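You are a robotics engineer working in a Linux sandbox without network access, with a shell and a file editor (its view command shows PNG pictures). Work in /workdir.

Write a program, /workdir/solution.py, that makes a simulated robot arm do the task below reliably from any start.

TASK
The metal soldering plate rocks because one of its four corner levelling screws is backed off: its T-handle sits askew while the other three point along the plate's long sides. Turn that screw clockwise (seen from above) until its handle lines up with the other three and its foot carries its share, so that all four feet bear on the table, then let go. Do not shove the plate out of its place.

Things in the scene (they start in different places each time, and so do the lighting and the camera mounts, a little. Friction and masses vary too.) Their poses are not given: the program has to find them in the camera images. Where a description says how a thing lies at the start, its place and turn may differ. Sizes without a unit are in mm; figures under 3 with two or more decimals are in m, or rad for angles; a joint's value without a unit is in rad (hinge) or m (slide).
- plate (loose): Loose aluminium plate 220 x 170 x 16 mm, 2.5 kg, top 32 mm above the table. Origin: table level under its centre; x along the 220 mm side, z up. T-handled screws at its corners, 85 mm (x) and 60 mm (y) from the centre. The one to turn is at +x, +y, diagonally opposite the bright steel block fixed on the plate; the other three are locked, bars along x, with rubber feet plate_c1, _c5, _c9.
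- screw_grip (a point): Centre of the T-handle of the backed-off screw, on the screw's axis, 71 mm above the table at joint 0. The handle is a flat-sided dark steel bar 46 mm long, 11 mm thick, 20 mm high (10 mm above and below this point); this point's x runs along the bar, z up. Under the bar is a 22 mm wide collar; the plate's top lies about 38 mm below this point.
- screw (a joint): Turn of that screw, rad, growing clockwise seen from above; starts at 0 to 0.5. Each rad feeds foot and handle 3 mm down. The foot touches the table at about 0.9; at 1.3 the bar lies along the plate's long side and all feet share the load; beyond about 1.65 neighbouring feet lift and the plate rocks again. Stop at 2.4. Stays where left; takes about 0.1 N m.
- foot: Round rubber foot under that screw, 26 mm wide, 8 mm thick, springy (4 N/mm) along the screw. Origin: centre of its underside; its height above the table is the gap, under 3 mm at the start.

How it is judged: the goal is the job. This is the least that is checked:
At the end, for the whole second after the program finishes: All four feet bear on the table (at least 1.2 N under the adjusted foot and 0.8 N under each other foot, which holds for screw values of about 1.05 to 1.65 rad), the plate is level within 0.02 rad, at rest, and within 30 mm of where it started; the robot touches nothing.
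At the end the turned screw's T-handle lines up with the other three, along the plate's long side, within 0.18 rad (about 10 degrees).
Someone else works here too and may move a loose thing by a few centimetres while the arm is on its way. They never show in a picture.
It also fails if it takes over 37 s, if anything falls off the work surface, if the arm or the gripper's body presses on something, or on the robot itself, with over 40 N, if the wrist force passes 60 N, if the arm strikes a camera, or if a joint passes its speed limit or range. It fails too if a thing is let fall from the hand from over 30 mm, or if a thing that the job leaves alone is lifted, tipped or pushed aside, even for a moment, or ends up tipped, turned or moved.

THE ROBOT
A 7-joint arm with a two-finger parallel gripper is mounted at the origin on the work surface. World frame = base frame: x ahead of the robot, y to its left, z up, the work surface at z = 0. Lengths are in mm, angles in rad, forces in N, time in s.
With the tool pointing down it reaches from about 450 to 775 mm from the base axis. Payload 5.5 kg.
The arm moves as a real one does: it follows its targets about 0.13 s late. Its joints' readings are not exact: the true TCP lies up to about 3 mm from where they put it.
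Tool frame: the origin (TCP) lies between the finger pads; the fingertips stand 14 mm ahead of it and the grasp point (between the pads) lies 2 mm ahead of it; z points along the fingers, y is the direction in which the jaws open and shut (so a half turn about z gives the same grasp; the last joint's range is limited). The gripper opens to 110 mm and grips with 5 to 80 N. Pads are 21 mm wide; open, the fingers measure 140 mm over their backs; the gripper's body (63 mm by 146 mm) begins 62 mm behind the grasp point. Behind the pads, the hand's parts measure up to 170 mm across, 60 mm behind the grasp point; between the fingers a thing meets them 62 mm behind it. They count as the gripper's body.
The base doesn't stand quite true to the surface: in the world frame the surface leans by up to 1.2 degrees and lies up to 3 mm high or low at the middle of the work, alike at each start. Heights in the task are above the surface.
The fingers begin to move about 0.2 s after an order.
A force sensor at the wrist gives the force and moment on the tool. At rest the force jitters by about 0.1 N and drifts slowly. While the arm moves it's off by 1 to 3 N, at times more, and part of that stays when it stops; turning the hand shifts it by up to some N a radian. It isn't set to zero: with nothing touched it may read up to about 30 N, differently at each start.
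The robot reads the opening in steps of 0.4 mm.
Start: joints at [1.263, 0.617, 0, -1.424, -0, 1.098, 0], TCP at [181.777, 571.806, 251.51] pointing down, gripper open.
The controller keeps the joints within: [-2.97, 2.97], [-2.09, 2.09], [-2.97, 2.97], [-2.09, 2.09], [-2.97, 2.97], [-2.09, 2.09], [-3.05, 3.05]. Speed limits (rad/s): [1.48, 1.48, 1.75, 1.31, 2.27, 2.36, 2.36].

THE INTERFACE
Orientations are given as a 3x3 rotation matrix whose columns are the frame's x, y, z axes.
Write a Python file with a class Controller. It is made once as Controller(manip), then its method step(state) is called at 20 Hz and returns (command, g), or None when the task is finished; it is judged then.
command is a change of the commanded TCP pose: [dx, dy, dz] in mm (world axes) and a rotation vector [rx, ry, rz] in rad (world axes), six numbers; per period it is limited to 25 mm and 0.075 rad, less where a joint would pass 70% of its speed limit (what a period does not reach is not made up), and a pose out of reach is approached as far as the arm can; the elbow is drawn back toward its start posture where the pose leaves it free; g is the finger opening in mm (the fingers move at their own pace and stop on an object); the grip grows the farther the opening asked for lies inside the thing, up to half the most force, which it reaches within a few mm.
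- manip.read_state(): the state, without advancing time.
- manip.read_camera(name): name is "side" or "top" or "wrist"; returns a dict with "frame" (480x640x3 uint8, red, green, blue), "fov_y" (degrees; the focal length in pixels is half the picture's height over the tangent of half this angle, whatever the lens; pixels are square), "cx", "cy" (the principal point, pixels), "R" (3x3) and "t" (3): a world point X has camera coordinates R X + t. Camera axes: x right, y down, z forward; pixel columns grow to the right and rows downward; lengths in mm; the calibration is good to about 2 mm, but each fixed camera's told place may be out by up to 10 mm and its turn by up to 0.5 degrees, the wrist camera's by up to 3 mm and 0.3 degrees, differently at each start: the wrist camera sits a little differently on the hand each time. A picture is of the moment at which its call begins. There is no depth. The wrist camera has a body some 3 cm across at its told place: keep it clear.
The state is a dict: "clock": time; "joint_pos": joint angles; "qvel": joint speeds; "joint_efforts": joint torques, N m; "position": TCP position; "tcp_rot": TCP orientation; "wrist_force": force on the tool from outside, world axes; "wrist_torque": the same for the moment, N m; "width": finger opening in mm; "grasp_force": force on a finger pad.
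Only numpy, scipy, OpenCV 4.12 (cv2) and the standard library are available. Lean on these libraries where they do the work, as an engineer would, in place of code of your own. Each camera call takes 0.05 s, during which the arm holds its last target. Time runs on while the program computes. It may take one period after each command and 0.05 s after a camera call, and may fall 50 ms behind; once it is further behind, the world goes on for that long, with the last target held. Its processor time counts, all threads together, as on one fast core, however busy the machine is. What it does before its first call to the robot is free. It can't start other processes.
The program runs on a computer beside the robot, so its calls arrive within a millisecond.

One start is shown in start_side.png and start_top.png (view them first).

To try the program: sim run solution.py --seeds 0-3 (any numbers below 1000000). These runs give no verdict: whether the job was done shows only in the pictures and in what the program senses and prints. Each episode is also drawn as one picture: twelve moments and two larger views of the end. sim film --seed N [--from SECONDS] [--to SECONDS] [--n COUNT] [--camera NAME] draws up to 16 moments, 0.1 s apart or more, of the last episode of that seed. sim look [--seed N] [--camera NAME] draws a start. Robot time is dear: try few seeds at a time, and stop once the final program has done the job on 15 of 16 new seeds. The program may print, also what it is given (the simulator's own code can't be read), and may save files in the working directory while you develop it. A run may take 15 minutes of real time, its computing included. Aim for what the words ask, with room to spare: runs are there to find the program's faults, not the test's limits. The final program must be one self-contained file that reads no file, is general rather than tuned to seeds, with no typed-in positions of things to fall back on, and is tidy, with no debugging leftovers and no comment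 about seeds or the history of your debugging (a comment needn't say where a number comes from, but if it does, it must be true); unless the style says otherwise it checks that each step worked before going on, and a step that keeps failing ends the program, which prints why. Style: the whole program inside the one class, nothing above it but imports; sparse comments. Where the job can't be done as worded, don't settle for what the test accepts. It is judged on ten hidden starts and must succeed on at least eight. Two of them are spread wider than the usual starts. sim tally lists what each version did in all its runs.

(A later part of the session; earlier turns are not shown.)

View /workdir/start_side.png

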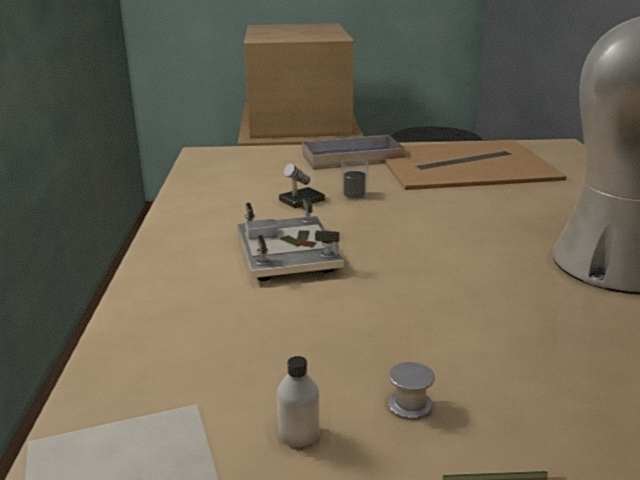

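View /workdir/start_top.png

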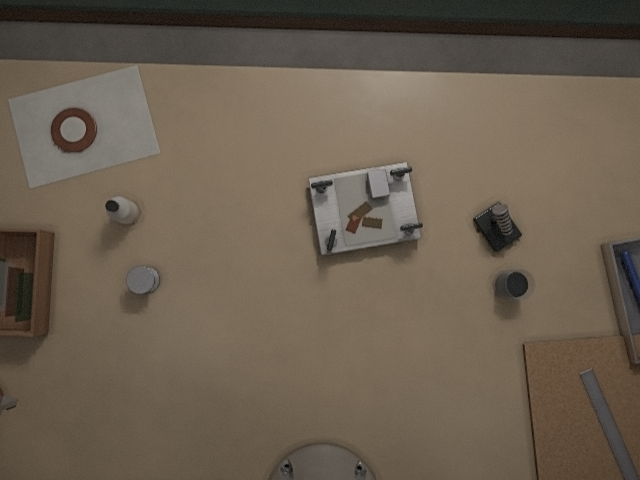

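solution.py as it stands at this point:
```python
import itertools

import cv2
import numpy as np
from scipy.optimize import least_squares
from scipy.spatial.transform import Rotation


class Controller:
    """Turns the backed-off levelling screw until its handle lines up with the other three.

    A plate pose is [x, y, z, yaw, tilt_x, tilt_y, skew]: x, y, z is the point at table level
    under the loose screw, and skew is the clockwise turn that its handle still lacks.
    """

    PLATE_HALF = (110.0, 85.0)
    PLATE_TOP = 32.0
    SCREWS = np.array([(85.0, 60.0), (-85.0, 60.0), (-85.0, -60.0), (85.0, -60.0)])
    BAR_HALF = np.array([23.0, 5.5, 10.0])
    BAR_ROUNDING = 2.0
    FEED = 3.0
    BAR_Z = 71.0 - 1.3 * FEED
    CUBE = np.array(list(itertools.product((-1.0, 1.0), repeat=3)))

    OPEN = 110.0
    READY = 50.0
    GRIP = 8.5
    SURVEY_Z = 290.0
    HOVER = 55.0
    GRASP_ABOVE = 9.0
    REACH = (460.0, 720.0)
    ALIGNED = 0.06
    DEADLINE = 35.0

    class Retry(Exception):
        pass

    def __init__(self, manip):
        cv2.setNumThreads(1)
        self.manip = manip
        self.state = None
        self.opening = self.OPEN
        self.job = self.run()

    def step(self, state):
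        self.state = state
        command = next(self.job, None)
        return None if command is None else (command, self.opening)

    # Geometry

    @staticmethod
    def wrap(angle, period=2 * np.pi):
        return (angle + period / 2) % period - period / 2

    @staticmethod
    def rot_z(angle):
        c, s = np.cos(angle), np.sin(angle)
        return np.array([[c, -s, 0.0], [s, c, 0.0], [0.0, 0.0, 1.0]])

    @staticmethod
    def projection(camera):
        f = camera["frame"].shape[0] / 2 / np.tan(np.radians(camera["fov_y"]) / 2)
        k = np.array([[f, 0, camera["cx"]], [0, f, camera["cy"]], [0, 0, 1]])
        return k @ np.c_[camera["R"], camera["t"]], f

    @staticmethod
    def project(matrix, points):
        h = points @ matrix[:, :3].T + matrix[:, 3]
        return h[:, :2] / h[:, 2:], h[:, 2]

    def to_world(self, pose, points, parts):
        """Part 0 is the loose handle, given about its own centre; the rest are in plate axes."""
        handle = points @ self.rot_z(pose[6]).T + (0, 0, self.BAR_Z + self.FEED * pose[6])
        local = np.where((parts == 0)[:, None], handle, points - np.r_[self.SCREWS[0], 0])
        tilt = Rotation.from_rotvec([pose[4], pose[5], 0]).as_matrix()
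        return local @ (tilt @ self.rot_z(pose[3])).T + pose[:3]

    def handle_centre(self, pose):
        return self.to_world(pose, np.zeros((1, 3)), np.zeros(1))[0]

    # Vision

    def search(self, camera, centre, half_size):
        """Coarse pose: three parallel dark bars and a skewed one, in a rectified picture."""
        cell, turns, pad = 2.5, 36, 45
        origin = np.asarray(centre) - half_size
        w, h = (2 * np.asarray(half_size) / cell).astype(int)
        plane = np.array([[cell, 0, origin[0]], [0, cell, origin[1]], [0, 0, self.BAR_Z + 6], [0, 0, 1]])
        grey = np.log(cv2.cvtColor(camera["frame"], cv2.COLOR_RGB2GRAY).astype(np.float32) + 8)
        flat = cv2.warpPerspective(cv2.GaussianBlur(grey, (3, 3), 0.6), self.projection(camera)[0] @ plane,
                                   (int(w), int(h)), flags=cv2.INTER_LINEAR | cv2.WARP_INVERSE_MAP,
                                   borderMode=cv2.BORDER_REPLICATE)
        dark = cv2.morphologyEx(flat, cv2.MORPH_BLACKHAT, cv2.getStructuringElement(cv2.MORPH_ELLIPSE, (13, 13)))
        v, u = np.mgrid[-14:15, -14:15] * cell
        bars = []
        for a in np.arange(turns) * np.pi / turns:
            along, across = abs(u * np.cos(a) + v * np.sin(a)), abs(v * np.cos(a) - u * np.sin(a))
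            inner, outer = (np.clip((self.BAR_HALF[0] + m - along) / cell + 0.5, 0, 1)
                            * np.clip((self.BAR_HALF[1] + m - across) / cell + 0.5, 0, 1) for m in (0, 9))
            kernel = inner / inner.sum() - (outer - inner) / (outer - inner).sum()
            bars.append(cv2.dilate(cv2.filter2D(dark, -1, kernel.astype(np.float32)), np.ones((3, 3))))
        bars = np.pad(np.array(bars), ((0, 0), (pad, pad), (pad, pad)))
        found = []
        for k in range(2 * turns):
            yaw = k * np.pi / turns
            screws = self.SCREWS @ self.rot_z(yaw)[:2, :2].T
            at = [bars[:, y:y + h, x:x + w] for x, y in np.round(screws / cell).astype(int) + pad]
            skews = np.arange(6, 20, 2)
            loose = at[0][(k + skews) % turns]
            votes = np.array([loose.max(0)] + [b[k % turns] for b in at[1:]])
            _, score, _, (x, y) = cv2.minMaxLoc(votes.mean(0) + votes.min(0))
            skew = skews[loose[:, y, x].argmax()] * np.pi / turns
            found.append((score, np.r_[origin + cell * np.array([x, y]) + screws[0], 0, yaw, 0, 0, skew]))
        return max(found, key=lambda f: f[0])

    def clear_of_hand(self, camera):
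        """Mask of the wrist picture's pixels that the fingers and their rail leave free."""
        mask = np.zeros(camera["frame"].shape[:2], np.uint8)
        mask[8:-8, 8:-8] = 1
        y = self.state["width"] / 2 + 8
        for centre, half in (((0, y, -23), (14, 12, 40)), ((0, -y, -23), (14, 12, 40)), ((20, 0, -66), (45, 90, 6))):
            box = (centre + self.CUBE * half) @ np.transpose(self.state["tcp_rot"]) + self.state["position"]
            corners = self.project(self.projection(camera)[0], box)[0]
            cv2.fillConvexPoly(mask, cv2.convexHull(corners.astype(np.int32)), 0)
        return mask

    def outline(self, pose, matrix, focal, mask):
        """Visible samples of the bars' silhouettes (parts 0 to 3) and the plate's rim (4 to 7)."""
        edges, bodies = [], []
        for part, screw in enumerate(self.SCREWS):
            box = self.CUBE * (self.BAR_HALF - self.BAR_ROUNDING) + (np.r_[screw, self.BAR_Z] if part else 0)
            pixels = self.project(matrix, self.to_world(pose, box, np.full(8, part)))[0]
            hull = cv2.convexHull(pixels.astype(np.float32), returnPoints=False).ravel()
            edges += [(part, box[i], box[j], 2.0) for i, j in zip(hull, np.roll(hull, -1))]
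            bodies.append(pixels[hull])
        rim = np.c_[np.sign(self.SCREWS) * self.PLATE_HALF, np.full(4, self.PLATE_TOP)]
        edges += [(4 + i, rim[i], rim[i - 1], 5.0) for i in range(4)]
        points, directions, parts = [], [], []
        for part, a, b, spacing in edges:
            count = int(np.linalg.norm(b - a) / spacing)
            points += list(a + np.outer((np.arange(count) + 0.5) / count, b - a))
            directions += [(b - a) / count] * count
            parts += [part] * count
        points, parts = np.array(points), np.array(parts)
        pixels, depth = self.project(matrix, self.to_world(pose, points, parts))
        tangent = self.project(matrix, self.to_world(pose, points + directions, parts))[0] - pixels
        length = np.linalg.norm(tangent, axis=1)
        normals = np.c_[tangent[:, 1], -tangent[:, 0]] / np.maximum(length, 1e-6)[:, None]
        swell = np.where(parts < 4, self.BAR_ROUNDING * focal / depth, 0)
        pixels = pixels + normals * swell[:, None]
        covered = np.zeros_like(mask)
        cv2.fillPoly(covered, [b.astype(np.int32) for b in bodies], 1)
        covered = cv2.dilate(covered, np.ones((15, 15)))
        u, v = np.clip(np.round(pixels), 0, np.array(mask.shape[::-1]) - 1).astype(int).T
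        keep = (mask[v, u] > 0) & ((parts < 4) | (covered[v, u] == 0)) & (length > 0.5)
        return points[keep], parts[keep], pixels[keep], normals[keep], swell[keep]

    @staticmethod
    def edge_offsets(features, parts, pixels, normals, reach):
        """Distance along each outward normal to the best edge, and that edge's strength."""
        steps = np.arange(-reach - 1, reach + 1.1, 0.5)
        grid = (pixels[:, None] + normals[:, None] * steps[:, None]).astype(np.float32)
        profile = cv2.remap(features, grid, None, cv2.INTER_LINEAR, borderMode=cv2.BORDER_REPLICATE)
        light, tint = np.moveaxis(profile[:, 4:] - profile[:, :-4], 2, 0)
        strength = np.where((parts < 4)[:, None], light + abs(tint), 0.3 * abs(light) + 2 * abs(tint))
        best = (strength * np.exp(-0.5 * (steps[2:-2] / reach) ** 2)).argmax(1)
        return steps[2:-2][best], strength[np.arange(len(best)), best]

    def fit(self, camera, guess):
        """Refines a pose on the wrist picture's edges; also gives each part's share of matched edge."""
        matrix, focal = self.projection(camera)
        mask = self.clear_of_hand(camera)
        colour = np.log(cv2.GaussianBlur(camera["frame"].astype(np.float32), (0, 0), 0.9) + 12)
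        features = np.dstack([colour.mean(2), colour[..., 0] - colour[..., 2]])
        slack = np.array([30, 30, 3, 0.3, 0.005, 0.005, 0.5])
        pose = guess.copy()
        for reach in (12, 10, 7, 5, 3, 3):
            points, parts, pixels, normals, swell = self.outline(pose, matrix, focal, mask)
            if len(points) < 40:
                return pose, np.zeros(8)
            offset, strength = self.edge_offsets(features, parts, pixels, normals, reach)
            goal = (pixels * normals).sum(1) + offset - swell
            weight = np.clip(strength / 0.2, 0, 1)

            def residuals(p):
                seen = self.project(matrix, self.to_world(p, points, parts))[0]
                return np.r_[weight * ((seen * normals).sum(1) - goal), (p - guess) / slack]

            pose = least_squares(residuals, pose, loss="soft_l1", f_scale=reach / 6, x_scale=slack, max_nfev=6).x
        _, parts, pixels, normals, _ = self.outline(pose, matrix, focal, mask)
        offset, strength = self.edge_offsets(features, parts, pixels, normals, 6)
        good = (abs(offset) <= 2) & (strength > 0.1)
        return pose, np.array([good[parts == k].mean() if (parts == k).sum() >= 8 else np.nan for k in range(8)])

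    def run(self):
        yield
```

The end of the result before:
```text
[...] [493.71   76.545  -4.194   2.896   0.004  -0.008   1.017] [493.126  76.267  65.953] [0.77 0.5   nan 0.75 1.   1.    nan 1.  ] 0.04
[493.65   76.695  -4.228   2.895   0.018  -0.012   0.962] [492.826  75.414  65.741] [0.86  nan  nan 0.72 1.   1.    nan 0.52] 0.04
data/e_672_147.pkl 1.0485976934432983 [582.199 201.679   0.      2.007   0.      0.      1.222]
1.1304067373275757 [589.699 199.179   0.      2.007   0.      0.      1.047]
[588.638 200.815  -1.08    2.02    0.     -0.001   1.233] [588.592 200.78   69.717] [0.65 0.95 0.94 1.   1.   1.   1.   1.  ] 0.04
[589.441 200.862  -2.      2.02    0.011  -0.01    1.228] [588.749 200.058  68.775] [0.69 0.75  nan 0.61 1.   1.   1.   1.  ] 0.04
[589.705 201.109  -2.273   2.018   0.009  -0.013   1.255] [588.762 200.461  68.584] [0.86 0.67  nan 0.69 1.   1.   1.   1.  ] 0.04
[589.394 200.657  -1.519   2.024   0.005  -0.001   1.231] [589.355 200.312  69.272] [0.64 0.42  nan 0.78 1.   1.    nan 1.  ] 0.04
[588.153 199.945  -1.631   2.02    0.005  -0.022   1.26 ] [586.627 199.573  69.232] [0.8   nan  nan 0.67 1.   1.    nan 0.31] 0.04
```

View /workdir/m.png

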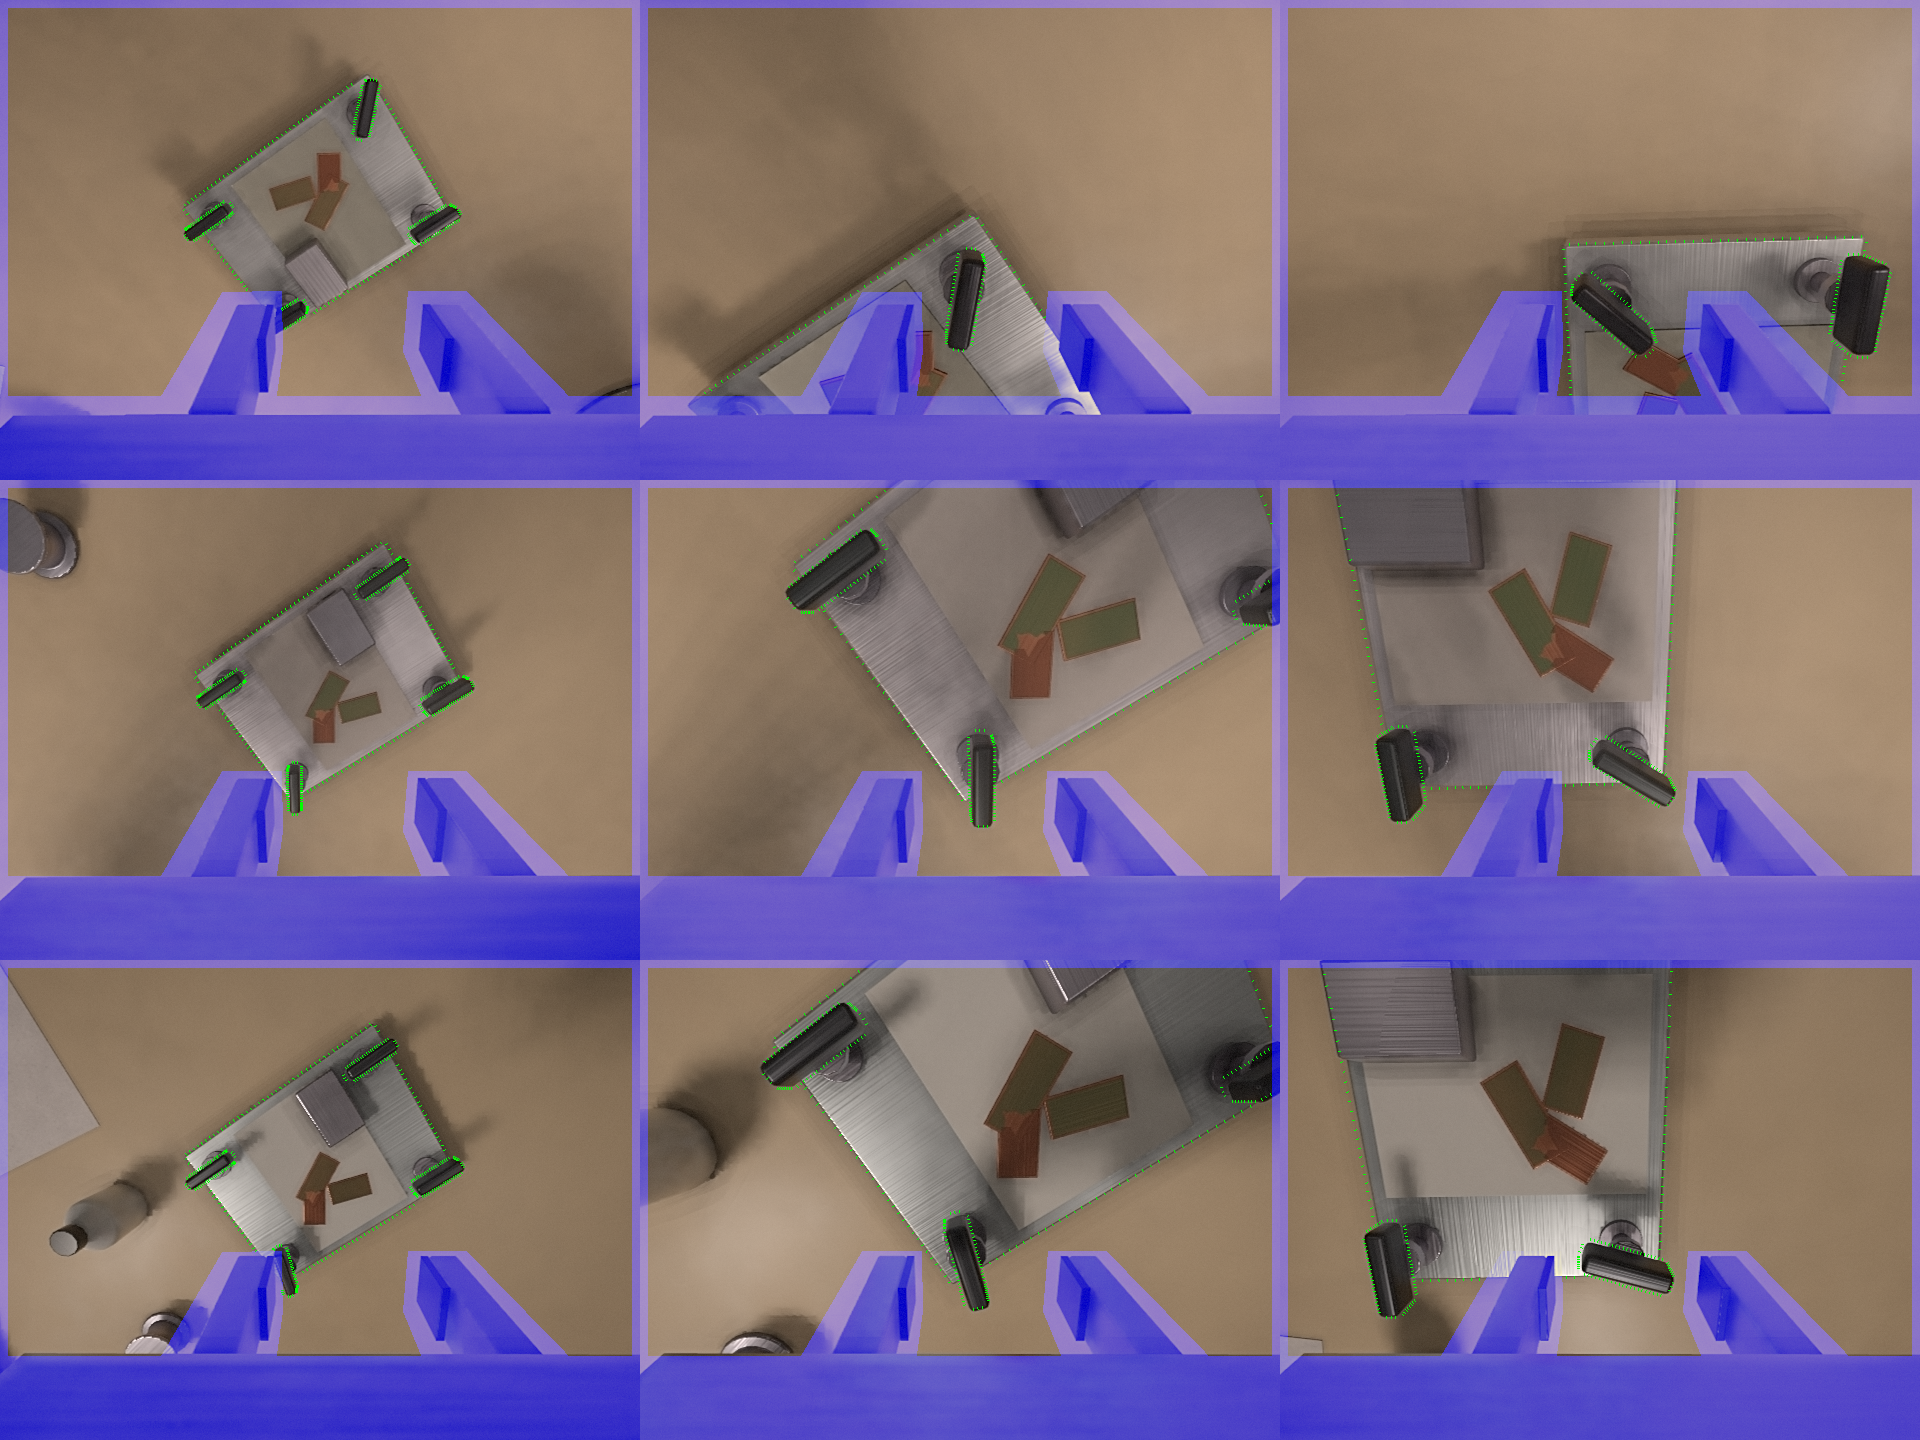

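```bash
cd /workdir; cat > t3.py <<'E'
import glob,pickle,time,numpy as np,cv2
np.set_printoptions(precision=3,suppress=True,linewidth=200)
src=open('solution.py').read()
D=[pickle.load(open(f,'rb')) for f in sorted(glob.glob('data/e_*'))]
ns={};exec(src,ns);C=ns['Controller'](None);P=[]
for L in D:
    s,p=C.search(L[0],(600,0),(350,550));s,p=C.search(L[1],p[:2]-C.rot_z(p[3])[:2,:2]@C.SCREWS[0],(200,200));P.append(p)
for k1 in (-.06,-.03,0,.03):
  for dz in (0,2,3.9):
    ns={};exec(src.replace("np.r_[screw, self.BAR_Z]",f"np.r_[screw, self.BAR_Z+{dz}]"),ns);C=ns['Controller'](None);Q=[];S=[];Z=[]
    for L,p in zip(D,P):
        H=[]
        for c in L[1:6]:
            c=dict(c);f=C.projection(c)[1];K=np.array([[f,0,c['cx']],[0,f,c['cy']],[0,0,1]])
            c['frame']=cv2.undistort(c['frame'],K,np.array([k1,0,0,0]))
            C.state=c['st'];p,q=C.fit(c,p);Q.append(q);H.append(np.r_[C.handle_centre(p),p[3:]])
        S.append(np.std(H,0));Z.append(np.mean(H,0)[2])
    print(k1,dz,np.nanmean(Q,0),np.mean(S,0),np.array(Z))
E
python3 t3.py
```

```text
-0.06 0 [0.8   0.662 0.916 0.726 1.    0.998 1.    0.883] [0.629 0.6   1.483 0.004 0.012 0.01  0.023] [71.097 70.679 68.844 72.412]
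-0.06 2 [0.796 0.659 0.919 0.765 0.998 0.996 0.978 0.945] [0.709 0.608 1.637 0.004 0.011 0.009 0.024] [70.365 70.831 68.293 71.673]
-0.06 3.9 [0.825 0.679 0.919 0.714 0.998 1.    0.839 0.955] [0.816 0.496 1.482 0.005 0.014 0.009 0.022] [68.866 69.33  67.734 70.855]
-0.03 0 [0.808 0.674 0.923 0.77  0.999 0.997 1.    0.855] [0.598 0.461 1.163 0.003 0.008 0.009 0.021] [69.167 70.507 67.315 70.698]
-0.03 2 [0.815 0.727 0.919 0.747 1.    0.997 1.    0.948] [0.613 0.336 1.082 0.003 0.008 0.008 0.021] [68.499 69.111 66.788 70.001]
-0.03 3.9 [0.831 0.759 0.914 0.72  1.    1.    1.    0.951] [0.727 0.392 1.14  0.004 0.011 0.007 0.02 ] [67.496 67.78  66.268 69.315]
0 0 [0.819 0.678 0.916 0.73  0.999 0.997 1.    0.902] [0.525 0.381 1.005 0.002 0.006 0.006 0.02 ] [67.223 68.632 65.832 69.116]
0 2 [0.828 0.751 0.914 0.728 1.    0.997 1.    0.955] [0.576 0.322 0.85  0.002 0.005 0.005 0.021] [66.61  67.419 65.207 68.378]
0 3.9 [0.838 0.758 0.924 0.754 1.    1.    1.    0.955] [0.733 0.416 0.895 0.003 0.007 0.006 0.02 ] [65.61  66.113 64.617 67.634]
0.03 0 [0.821 0.697 0.923 0.689 1.    0.997 1.    0.935] [0.518 0.398 1.019 0.003 0.005 0.007 0.019] [65.542 67.204 64.427 67.456]
0.03 2 [0.83  0.724 0.907 0.699 1.    0.997 1.    0.965] [0.628 0.402 0.843 0.002 0.005 0.006 0.018] [64.65  65.811 63.801 66.761]
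0.03 3.9 [0.836 0.742 0.921 0.707 1.    1.    1.    0.951] [0.825 0.526 0.911 0.003 0.006 0.007 0.02 ] [63.462 64.778 63.063 66.023]
```

```bash
cd /workdir; python3 - <<'E'
s=open('solution.py').read()
s=s.replace("np.r_[screw, self.BAR_Z] if part","np.r_[screw, self.LOCKED_BAR_Z] if part")
s=s.replace("    CUBE =","    LOCKED_BAR_Z = 69.0\n    CUBE =")
s=s.replace("[0, 0, self.BAR_Z + 6]","[0, 0, self.LOCKED_BAR_Z + 4]").replace("plane = np.array([[cell, 0, origin[0]], [0, cell, origin[1]], [0, 0, self.LOCKED_BAR_Z + 4], [0, 0, 1]])","plane = np.array([[cell, 0, origin[0]], [0, cell, origin[1]], [0, 0, self.LOCKED_BAR_Z + 4], [0, 0, 1]])")
s=s.replace('''def search(self, camera, centre, half_size):
        """Coarse pose: three parallel dark bars and a skewed one, in a rectified picture."""''','''def search(self, camera, centre, half_size, known_yaw=None):
        """Coarse pose: three parallel dark bars and a skewed one, in a rectified picture.

        With a known yaw the handle may be at any stage of its turn.
        """''')
s=s.replace('''        found = []
        for k in range(2 * turns):
            yaw = k * np.pi / turns
''','''        skews = np.arange(6 if known_yaw is None else -4, 20, 2)
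        found = []
        for k in range(2 * turns):
            yaw = k * np.pi / turns
            if known_yaw is not None and abs(self.wrap(yaw - known_yaw)) > 0.6:
                continue
''').replace("            skews = np.arange(6, 20, 2)\n","")
s=s.replace("def fit(self, camera, guess):","def fit(self, camera, guess, slack):").replace("        slack = np.array([30, 30, 3, 0.3, 0.005, 0.005, 0.5])\n","")
s=s.replace('''    DEADLINE = 35.0
''','''    LAST_START = 27.0
    SLACK_FAR = np.array([30, 30, 3, 0.3, 0.005, 0.005, 0.5])
    SLACK_NEAR = np.array([30, 30, 0.3, 0.3, 0.0005, 0.0005, 0.5])
''')
s=s.replace("        self.opening = self.OPEN\n","        self.opening = self.OPEN\n        self.known_yaw = None\n")
s=s[:s.index("    def run(self):")]+'''    def measure(self, guess, slack, camera=None):
        pose, match = self.fit(camera or self.manip.read_camera("wrist"), guess, slack)
        rim = match[4:][np.isfinite(match[4:])]
        if not (match[0] > 0.45 and (rim > 0.7).sum() >= 2):
            raise self.Retry("the plate is not seen where it was expected")
        return pose

    # Motion

    def tool_yaw(self):
        """Heading of the tool's x axis, unwrapped to follow the last joint."""
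        rotation, joints = self.state["tcp_rot"], self.state["joint_pos"]
        nominal = joints[0] + np.pi - joints[6]
        return nominal + self.wrap(np.arctan2(rotation[1][0], rotation[0][0]) - nominal)

    def grasp_yaw(self, pose):
        """Of the two grasps, the one that keeps the last joint nearer mid-range."""
        neutral = np.arctan2(pose[1], pose[0]) + np.pi
        return neutral + self.wrap(pose[3] + pose[6] / 2 - neutral, np.pi) + pose[6] / 2

    @staticmethod
    def ramp(periods):
        count = int(np.ceil(periods))
        return (1 - np.cos(np.pi * np.arange(count + 1) / count)) / 2

    def settle(self):
        for i in range(20):
            yield np.zeros(6)
            if i >= 3 and np.abs(self.state["qvel"]).max() < 0.008:
                return

    def move(self, position, yaw, speed=9.0, guard=None):
        """Moves round the base to a pose pointing down; speed is the mean in mm per period."""
        for _ in range(3):
            start, turn = np.array(self.state["position"]), yaw - self.tool_yaw()
            lean = np.cross(np.array(self.state["tcp_rot"])[:, 2], (0, 0, -1))
            distance = np.linalg.norm(position - start)
            if distance < 0.6 and abs(turn) < 0.005:
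                return
            share = self.ramp(max(distance / speed, abs(turn) / 0.04, 2 * np.sqrt(distance / speed), 4))
            ends = [(np.hypot(p[0], p[1]), np.arctan2(p[1], p[0]), p[2]) for p in (start, position)]
            radius, bearing, height = (a + share * (b - a) for a, b in zip(*ends))
            path = np.c_[radius * np.cos(bearing), radius * np.sin(bearing), height]
            rest = np.array(self.state["wrist_force"])
            commands = np.c_[np.diff(path, axis=0), np.outer(np.diff(share), lean + (0, 0, turn))]
            for command in itertools.chain(commands, self.settle()):
                yield command
                if guard and np.linalg.norm(self.state["wrist_force"] - rest) > guard:
                    yield np.array([0, 0, 3 * speed, 0, 0, 0])
                    raise self.Retry("the hand touched something on its way down")
        if np.linalg.norm(position - self.state["position"]) > 3:
            raise self.Retry("the arm cannot reach the pose it needs")

    def set_opening(self, opening):
        self.opening = opening
        for _ in range(40):
            if abs(self.state["width"] - opening) < 2:
                return
            yield np.zeros(6)
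        raise self.Retry("the fingers do not reach the opening asked for")

    def withdraw(self, height):
        """Lets go and rises straight up."""
        if self.opening < self.READY:
            yield from self.set_opening(self.READY)
        yield from self.settle()
        x, y, z = self.state["position"]
        yield from self.move(np.array([x, y, max(z, height)]), self.tool_yaw(), speed=6.0)

    def comply(self, rest):
        """A small step that gives way to the force on the hand, so that the plate stays put."""
        force = self.state["wrist_force"] - rest
        if np.linalg.norm(force) > 30:
            raise self.Retry("the handle resists too much")
        give = 0.015 * (force - np.clip(force, -1, 1))
        return np.r_[np.clip(give, -0.3, 0.3), 0, 0, 0]

    # The job

    def survey(self, rough):
        """Finds the plate afresh with the wrist camera from high above it."""
        centre = rough[:2] - self.rot_z(rough[3])[:2, :2] @ self.SCREWS[0]
        yaw = self.grasp_yaw(rough)
        spot = centre + 45 * self.rot_z(yaw)[:2, 0]
        spot *= np.clip(np.linalg.norm(spot), *self.REACH) / np.linalg.norm(spot)
        self.opening = self.OPEN
        yield from self.move(np.r_[spot, self.SURVEY_Z], yaw)
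        camera = self.manip.read_camera("wrist")
        pose = self.measure(self.search(camera, centre, (210, 210), self.known_yaw)[1], self.SLACK_FAR, camera)
        self.known_yaw = pose[3]
        return pose

    def hover(self, pose):
        """Centres the open fingers above the handle, looking again until it stays put."""
        self.opening = self.READY
        for _ in range(3):
            aim = self.handle_centre(pose)
            yield from self.move(aim + (0, 0, self.HOVER), self.grasp_yaw(pose), speed=7.0)
            pose = self.measure(pose, self.SLACK_NEAR)
            if np.linalg.norm(self.handle_centre(pose) - aim) < 5:
                return pose
        raise self.Retry("the handle does not stay in one place")

    def straddle(self, pose):
        """Lowers the fingers beside the handle and checks that it is still between them."""
        yield from self.set_opening(self.READY)
        aim = self.handle_centre(pose)
        yaw = self.tool_yaw() + self.wrap(pose[3] + pose[6] - self.tool_yaw(), np.pi)
        yield from self.move(aim + (0, 0, self.GRASP_ABOVE), yaw, speed=2.0, guard=8.0)
        if np.linalg.norm(self.handle_centre(self.measure(pose, self.SLACK_NEAR))[:2] - aim[:2]) > 3:
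            raise self.Retry("the handle moved while the hand came down")

    def turn(self, pose):
        """Grips the handle gently and turns it until it lies along the plate."""
        thickness = 2 * self.BAR_HALF[1]
        yield from self.set_opening(thickness + 11)
        rest = np.array(self.state["wrist_force"])
        for opening in np.r_[np.arange(self.opening, self.GRIP, -0.4), np.full(10, self.GRIP)]:
            self.opening = opening
            yield self.comply(rest)
        if abs(self.state["width"] - thickness) > 3 or self.state["grasp_force"] < 4:
            raise self.Retry("the fingers did not close on the handle")
        angle = pose[6] + self.wrap(self.tool_yaw() - pose[3] - pose[6], np.pi)
        for part in np.r_[angle * np.diff(self.ramp(max(abs(angle) / 0.018, 10))), np.zeros(8)]:
            yield self.comply(rest) - part * np.array([0, 0, self.FEED, 0, 0, 1])
            if self.state["grasp_force"] < 2:
                raise self.Retry("the handle slipped from the fingers")
        return np.r_[pose[:6], 0]

    def run(self):
        home = np.array(self.state["position"]), self.tool_yaw()
        pose = None
        for _ in range(4):
            try:
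                if self.known_yaw is None:
                    yield from self.move(*home)
                    pose = self.search(self.manip.read_camera("top"), (600, 0), (350, 550))[1]
                pose = yield from self.survey(pose)
                for turns in itertools.count():
                    pose = yield from self.hover(pose)
                    if abs(pose[6]) < self.ALIGNED:
                        print(f"Done: the handle is {pose[6]:+.3f} rad from the plate's long side.")
                        return
                    if turns == 3 or self.state["clock"] > self.LAST_START:
                        print(f"Stopped: the handle is still {pose[6]:+.3f} rad from the plate's long side.")
                        return
                    yield from self.straddle(pose)
                    pose = yield from self.turn(pose)
                    yield from self.withdraw(self.handle_centre(pose)[2] + self.HOVER)
            except self.Retry as fault:
                print(f"Step failed at {self.state['clock']:.1f} s: {fault}.")
            try:
                yield from self.withdraw(self.LOCKED_BAR_Z + self.HOVER)
            except self.Retry as fault:
                print(f"Stopped: {fault}.")
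                return
            if self.state["clock"] > self.LAST_START:
                break
        print("Stopped: no tries or time left after the failures above.")
'''
open('solution.py','w').write(s)
E
cat > mkdbg.py <<'E'
s=open('solution.py').read().replace('class Controller:','class Base:')
s+='''
import pickle,time
np.set_printoptions(precision=3,suppress=True,linewidth=200)
class Controller(Base):
    def __init__(s,m):
        super().__init__(m);s.L=[];s.F=[];s.S=[]
    def step(s,st):
        r=super().step(st);s.L.append((st,r))
        if r is None:
            pickle.dump((s.L,s.F,s.S),open('/workdir/data/r_%d.pkl'%time.time_ns(),'wb'))
        return r
    def search(s,*a):
        r=super().search(*a);s.S.append(a);print('search',round(r[0],2),r[1]);return r
    def fit(s,c,g,sl):
        p,q=super().fit(c,g,sl);s.F.append((c,s.state,g,sl,p));print('fit %.1f'%s.state['clock'],s.handle_centre(p).round(1),p[3:],q.round(2));return p,q
    def turn(s,p):
        n=len(s.L);r=yield from super().turn(p)
        f=np.array([l[0]['wrist_force'] for l in s.L[n:]]);f-=f[0]
        print('turn: maxF',abs(f).max(0).round(1),'shift',(s.state['position']-s.L[n][0]['position']).round(1),'w',s.state['width'],round(s.state['grasp_force'],1),'q',s.state['joint_pos'].round(2));return r
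'''
open('dbg.py','w').write(s)
E
python3 mkdbg.py; sim run dbg.py --seeds 3-5
```

```text
seed 3: ran (38.11 s, 0.46 s of it while the program computed)
  peaks (forces smoothed over 0.04 s; joint_speed as a share of its limit): {'wrist_N': 3.45, 'joint_speed': 0.36}
  printed:
    search 0.94 [534.128  31.828   0.      6.109   0.      0.      1.222]
    search 1.03 [529.128  41.828   0.      6.109   0.      0.      1.222]
    fit 5.2 [533.4  39.7  67.6] [6.092 0.004 0.001 1.233] [0.88 0.98 0.73 0.81 1.   1.   1.   1.  ]
    fit 7.8 [532.1  39.3  67.9] [6.09  0.004 0.001 1.285] [0.88 0.49  nan  nan 1.   1.    nan  nan]
    fit 9.2 [532.5  39.2  68. ] [6.097 0.004 0.001 1.283] [0.72  nan  nan  nan  nan 1.    nan  nan]
    Step failed at 9.2 s: the plate is not seen where it was expected.
    search 0.99 [531.262  41.334   0.      6.109   0.      0.      1.222]
    fit 11.7 [533.4  39.7  67.5] [6.092 0.003 0.001 1.23 ] [0.8  1.   0.81 0.86 1.   1.   1.   0.93]
    fit 13.6 [532.1  39.3  68.1] [6.09  0.003 0.002 1.286] [0.83 0.5   nan  nan 1.   1.    nan  nan]
    fit 15.0 [532.5  39.2  68.1] [6.097 0.003 0.002 1.288] [0.66  nan  nan  nan  nan 1.    nan  nan]
    Step failed at 15.0 s: the plate is not seen where it was expected.
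    search 0.97 [531.225  41.267   0.      6.109   0.      0.      1.222]
    fit 17.3 [533.5  39.7  67.5] [6.092 0.003 0.001 1.23 ] [0.82 1.   0.83 0.8  1.   1.   1.   0.93]
    fit 19.1 [532.1  39.2  67.8] [6.09  0.003 0.001 1.283] [0.83 0.49  nan  nan 1.   1.    nan  nan]
    fit 20.6 [532.5  39.2  67.8] [6.097 0.003 0.001 1.282] [0.71  nan  nan  nan  nan 1.    nan  nan]
    Step failed at 20.6 s: the plate is not seen where it was expected.
    search 0.99 [531.198  41.23    0.      6.109   0.      0.      1.222]
    fit 22.9 [533.5  39.7  67.6] [6.092 0.004 0.001 1.24 ] [0.81 1.   0.78 0.84 1.   1.   1.   0.89]
    fit 24.7 [532.2  39.4  68. ] [6.09  0.004 0.001 1.29 ] [0.81 0.53  nan  nan 1.   1.    nan  nan]
    fit 26.1 [532.5  39.1  68. ] [6.096 0.004 0.001 1.287] [0.69  nan  nan  nan 1.   1.    nan  nan]
    turn: maxF [2.4 2.9 2.4] shift [-0.5  0.8 -4.1] w 10.642999999999999 39.8 q [ 0.19  0.78 -0.16 -1.72  0.18  0.66  0.13]
    fit 36.8 [531.8  38.9  64.7] [6.092 0.004 0.001 0.026] [0.86  nan  nan 0.62 1.   1.    nan 0.8 ]
    Done: the handle is +0.026 rad from the plate's long side.
seed 4: ran (18.67 s, 0.33 s of it while the program computed)
  peaks (forces smoothed over 0.04 s; joint_speed as a share of its limit): {'wrist_N': 4.53, 'joint_speed': 0.3}
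  printed:
    search 0.91 [482.367  76.544   0.      2.88    0.      0.      1.047]
    search 0.92 [492.367  76.544   0.      2.88    0.      0.      1.047]
    fit 4.8 [493.1  76.5  66.8] [ 2.892  0.008 -0.001  0.974] [0.98 0.88 0.89 0.84 1.   1.   1.   1.  ]
    fit 7.2 [493.1  76.   65.7] [ 2.896  0.007 -0.006  1.021] [0.89 0.55  nan 0.78 1.   1.    nan 1.  ]
    fit 8.6 [493.4  76.   65.9] [ 2.894  0.007 -0.006  1.003] [0.58  nan  nan 0.79 1.   1.    nan  nan]
    turn: maxF [1.7 1.4 4.2] shift [-0.1  0.  -2.8] w 10.642999999999999 40.1 q [ 0.27  0.73 -0.16 -1.83  0.19  0.59  0.25]
    fit 17.3 [492.9  75.5  62.9] [ 2.898  0.007 -0.006  0.029] [0.73  nan  nan 0.61 1.   1.    nan 0.75]
    Done: the handle is +0.029 rad from the plate's long side.
seed 5: ran (20.67 s, 0.33 s of it while the program computed)
  peaks (forces smoothed over 0.04 s; joint_speed as a share of its limit): {'wrist_N': 4.89, 'joint_speed': 0.28}
  printed:
    search 1.05 [582.199 201.679   0.      2.007   0.      0.      1.222]
    search 1.22 [589.699 199.179   0.      2.007   0.      0.      1.222]
    fit 4.8 [589.6 201.2  69.1] [ 2.019  0.003 -0.001  1.238] [0.78 0.72 0.95 0.91 1.   1.   1.   1.  ]
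    fit 7.2 [589.4 200.6  68.8] [ 2.023  0.003 -0.001  1.304] [0.7  0.45  nan 0.68 1.   1.    nan  nan]
    fit 8.6 [589.6 200.8  68.8] [ 2.019  0.003 -0.001  1.338] [0.56  nan  nan 0.77 1.   1.    nan  nan]
    turn: maxF [4.  3.3 3.7] shift [-1.2 -0.9 -3.7] w 11.01 39.8 q [ 0.42  0.91 -0.15 -1.42  0.16  0.82  1.34]
    fit 19.3 [587.3 199.5  66.1] [ 2.023  0.003 -0.001  0.037] [0.7   nan  nan 0.67 1.   1.    nan 0.75]
    Done: the handle is +0.037 rad from the plate's long side.
seed 3 drawn, picture: /workdir/pics/film_11_3.png
seed 4 drawn, picture: /workdir/pics/film_11_4.png
seed 5 drawn, picture: /workdir/pics/film_11_5.png
3 run
```

```bash
cd /workdir; cat > t4.py <<'E'
import glob,pickle,numpy as np,cv2,sys
from solution import *
np.set_printoptions(precision=3,suppress=True,linewidth=200)
C=Controller(None);rows=[]
for f in sorted(glob.glob('data/r_*'))[-3:]:
    L,F,S=pickle.load(open(f,'rb'));r=[]
    for c,st,g,sl,p in F[-3:]:
        C.state=st;p,q=C.fit(c,g,sl);print(p,q)
        M,fo=C.projection(c);m=C.clear_of_hand(c);_,pa,px,n,_=C.outline(p,M,fo,m)
        im=cv2.convertScaleAbs(cv2.resize(c['frame'][220:420,240:440,::-1],None,fx=3,fy=3,interpolation=cv2.INTER_CUBIC),alpha=1.6)
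        for a in px: cv2.circle(im,tuple(np.round((a-(240,220))*3+1).astype(int)),1,(0,255,0),-1)
        r.append(im)
    rows.append(np.hstack(r))
cv2.imwrite('m.png',np.vstack(rows))
E
python3 t4.py
```

View /workdir/m.png

```text
[493.536  76.459  -4.506   2.896   0.007  -0.006   1.021] [0.891 0.55    nan 0.781 1.    1.      nan 1.   ]
[493.848  76.527  -4.159   2.894   0.007  -0.006   1.003] [0.578   nan   nan 0.792 1.    1.      nan   nan]
[493.347  75.945  -4.328   2.898   0.007  -0.006   0.029] [0.734   nan   nan 0.609 1.    1.      nan 0.75 ]
[589.497 200.868  -2.219   2.023   0.003  -0.001   1.304] [0.703 0.455   nan 0.683 1.    1.      nan   nan]
[589.642 201.059  -2.351   2.019   0.003  -0.001   1.338] [0.562   nan   nan 0.767 1.    1.      nan   nan]
[587.38  199.77   -1.104   2.023   0.003  -0.001   0.037] [0.703   nan   nan 0.672 1.    1.      nan 0.75 ]
[532.09   39.655  -2.998   6.09    0.004   0.001   1.29 ] [0.812 0.531   nan   nan 1.    1.      nan   nan]
[532.387  39.413  -2.967   6.096   0.004   0.001   1.287] [0.689   nan   nan   nan 1.    1.      nan   nan]
[531.712  39.202  -2.474   6.092   0.004   0.001   0.026] [0.859   nan   nan 0.625 1.    1.      nan 0.8  ]
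```

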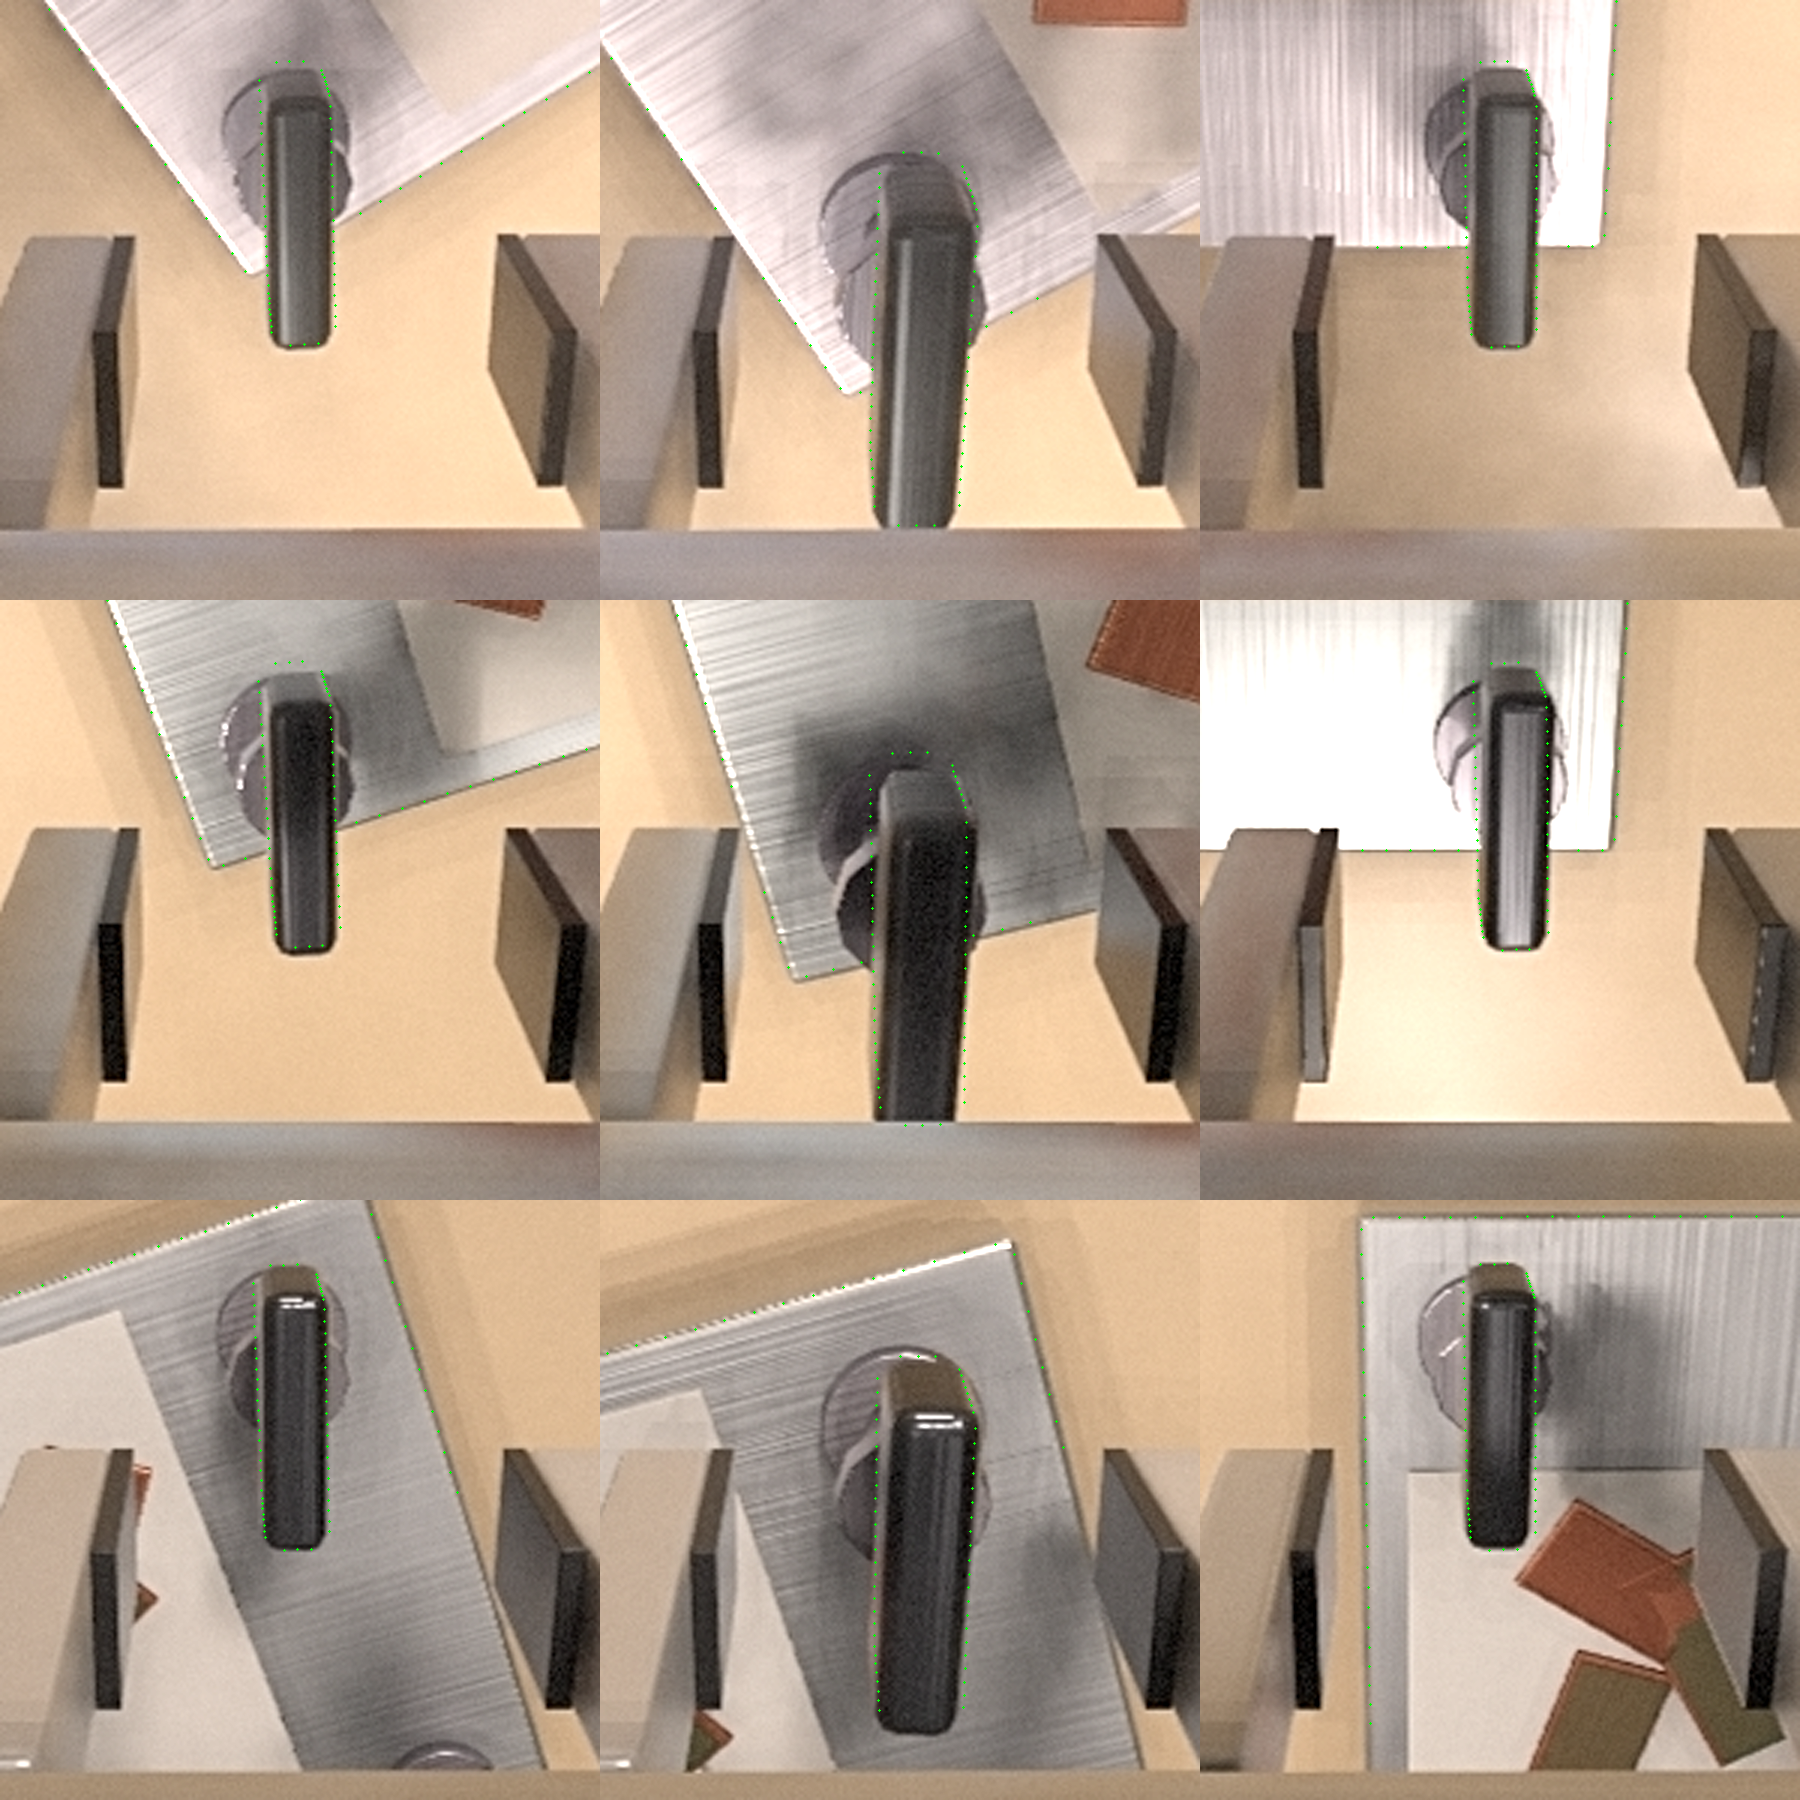

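```bash
cd /workdir; cat > t5.py <<'E'
import glob,pickle,numpy as np,cv2,sys
np.set_printoptions(precision=3,suppress=True,linewidth=220)
src=open('solution.py').read()
D=[pickle.load(open(f,'rb'))[1] for f in sorted(glob.glob('data/r_*'))]
for top in (0,1):
 for pt,lz in ((32,69),(31,69),(30,67.1),(30,69)):
  for r in (1,2,3):
    s=src
    if top: s=s.replace("box = self.CUBE * (self.BAR_HALF - self.BAR_ROUNDING) +","box = np.c_[self.CUBE[:,:2],np.where(part==0,1,self.CUBE[:,2])] * (self.BAR_HALF - self.BAR_ROUNDING) +")
    ns={};exec(s,ns);C=ns['Controller'](None);C.PLATE_TOP=pt;C.LOCKED_BAR_Z=lz;C.BAR_ROUNDING=r;Q=[];S=[]
    for F in D:
        p=F[0][2];a=[]
        for i in (0,-3,-2,-1):
            c,st,g,sl,_=F[i];C.state=st;p=p.copy()
            if i==-1:p[6]=0
            p,q=C.fit(c,p,sl);Q.append(q);a.append(p[6])
        S+=[a[0]-a[1],a[2]-a[1],a[3]]
    print(top,pt,lz,r,np.nanmean(Q,0).round(2),np.array(S))
E
python3 t5.py
```

```text
0 32 69 1 [0.7  0.61 0.79 0.67 1.   1.   1.   0.93] [-0.055 -0.012  0.036 -0.101  0.034  0.052 -0.076 -0.002  0.03 ]
0 32 69 2 [0.77 0.68 0.86 0.75 1.   1.   1.   0.9 ] [-0.047 -0.018  0.03  -0.066  0.033  0.037 -0.056 -0.004  0.026]
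0 32 69 3 [0.8  0.75 0.87 0.82 1.   0.99 1.   0.76] [-0.036 -0.026  0.021 -0.054  0.027  0.023 -0.047 -0.008  0.018]
0 31 69 1 [0.73 0.61 0.82 0.67 1.   1.   1.   0.93] [-0.051 -0.008  0.031 -0.098  0.031  0.046 -0.076 -0.004  0.029]
0 31 69 2 [0.77 0.7  0.87 0.75 1.   1.   1.   0.93] [-0.046 -0.02   0.025 -0.066  0.031  0.031 -0.061 -0.007  0.024]
0 31 69 3 [0.81 0.78 0.88 0.81 1.   1.   1.   0.9 ] [-0.034 -0.029  0.019 -0.052  0.024  0.016 -0.049 -0.011  0.018]
0 30 67.1 1 [0.71 0.63 0.8  0.68 1.   1.   1.   0.93] [-0.056 -0.013  0.034 -0.091  0.028  0.041 -0.079 -0.003  0.033]
0 30 67.1 2 [0.76 0.68 0.85 0.74 1.   1.   1.   0.93] [-0.051 -0.026  0.025 -0.07   0.027  0.032 -0.061 -0.007  0.027]
0 30 67.1 3 [0.81 0.73 0.87 0.82 1.   1.   1.   0.79] [-0.037 -0.03   0.019 -0.052  0.021  0.013 -0.051 -0.012  0.018]
0 30 69 1 [0.73 0.56 0.84 0.66 1.   1.   1.   0.92] [-0.054 -0.01   0.031 -0.094  0.03   0.044 -0.082 -0.005  0.027]
0 30 69 2 [0.78 0.74 0.86 0.74 1.   1.   1.   0.93] [-0.045 -0.023  0.024 -0.071  0.025  0.03  -0.061 -0.007  0.023]
0 30 69 3 [0.82 0.76 0.88 0.8  1.   0.99 1.   0.93] [-0.037 -0.03   0.017 -0.054  0.018  0.015 -0.056 -0.014  0.017]
1 32 69 1 [0.93 0.63 0.81 0.67 1.   1.   1.   0.93] [ 0.029  0.002 -0.006  0.015  0.014 -0.004 -0.005 -0.01  -0.007]
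1 32 69 2 [0.94 0.69 0.86 0.74 1.   1.   1.   0.92] [ 0.021  0.    -0.004  0.009  0.007 -0.006 -0.007 -0.011 -0.007]
1 32 69 3 [0.93 0.73 0.87 0.82 1.   1.   1.   0.77] [ 0.015 -0.011 -0.006 -0.001 -0.005 -0.009 -0.008 -0.014 -0.01 ]
1 31 69 1 [0.94 0.61 0.8  0.66 1.   1.   1.   0.93] [ 0.029  0.    -0.009  0.008  0.004 -0.009 -0.013 -0.016 -0.008]
1 31 69 2 [0.95 0.7  0.87 0.75 1.   1.   1.   0.93] [ 0.022  0.001 -0.005  0.01   0.009 -0.006 -0.009 -0.01  -0.011]
1 31 69 3 [0.94 0.77 0.87 0.81 1.   1.   1.   0.9 ] [ 0.021 -0.01  -0.005  0.007 -0.    -0.007 -0.012 -0.017 -0.01 ]
1 30 67.1 1 [0.91 0.61 0.81 0.67 1.   1.   1.   0.93] [ 0.025 -0.002 -0.006  0.007  0.007 -0.007 -0.002 -0.014 -0.005]
1 30 67.1 2 [0.93 0.68 0.87 0.75 1.   1.   1.   0.93] [ 0.024 -0.004 -0.007  0.009  0.008 -0.006 -0.007 -0.015 -0.006]
1 30 67.1 3 [0.94 0.75 0.87 0.81 1.   1.   1.   0.8 ] [ 0.018 -0.01  -0.004  0.005 -0.002 -0.007 -0.012 -0.018 -0.008]
1 30 69 1 [0.93 0.58 0.84 0.65 1.   1.   1.   0.92] [ 0.032  0.003 -0.008  0.011  0.012 -0.008 -0.012 -0.013 -0.011]
1 30 69 2 [0.94 0.74 0.86 0.74 1.   1.   1.   0.93] [ 0.022 -0.    -0.008  0.006  0.005 -0.004 -0.015 -0.018 -0.012]
1 30 69 3 [0.95 0.76 0.88 0.81 1.   0.99 1.   0.93] [ 0.017 -0.008 -0.009  0.005 -0.001 -0.005 -0.015 -0.019 -0.011]
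```

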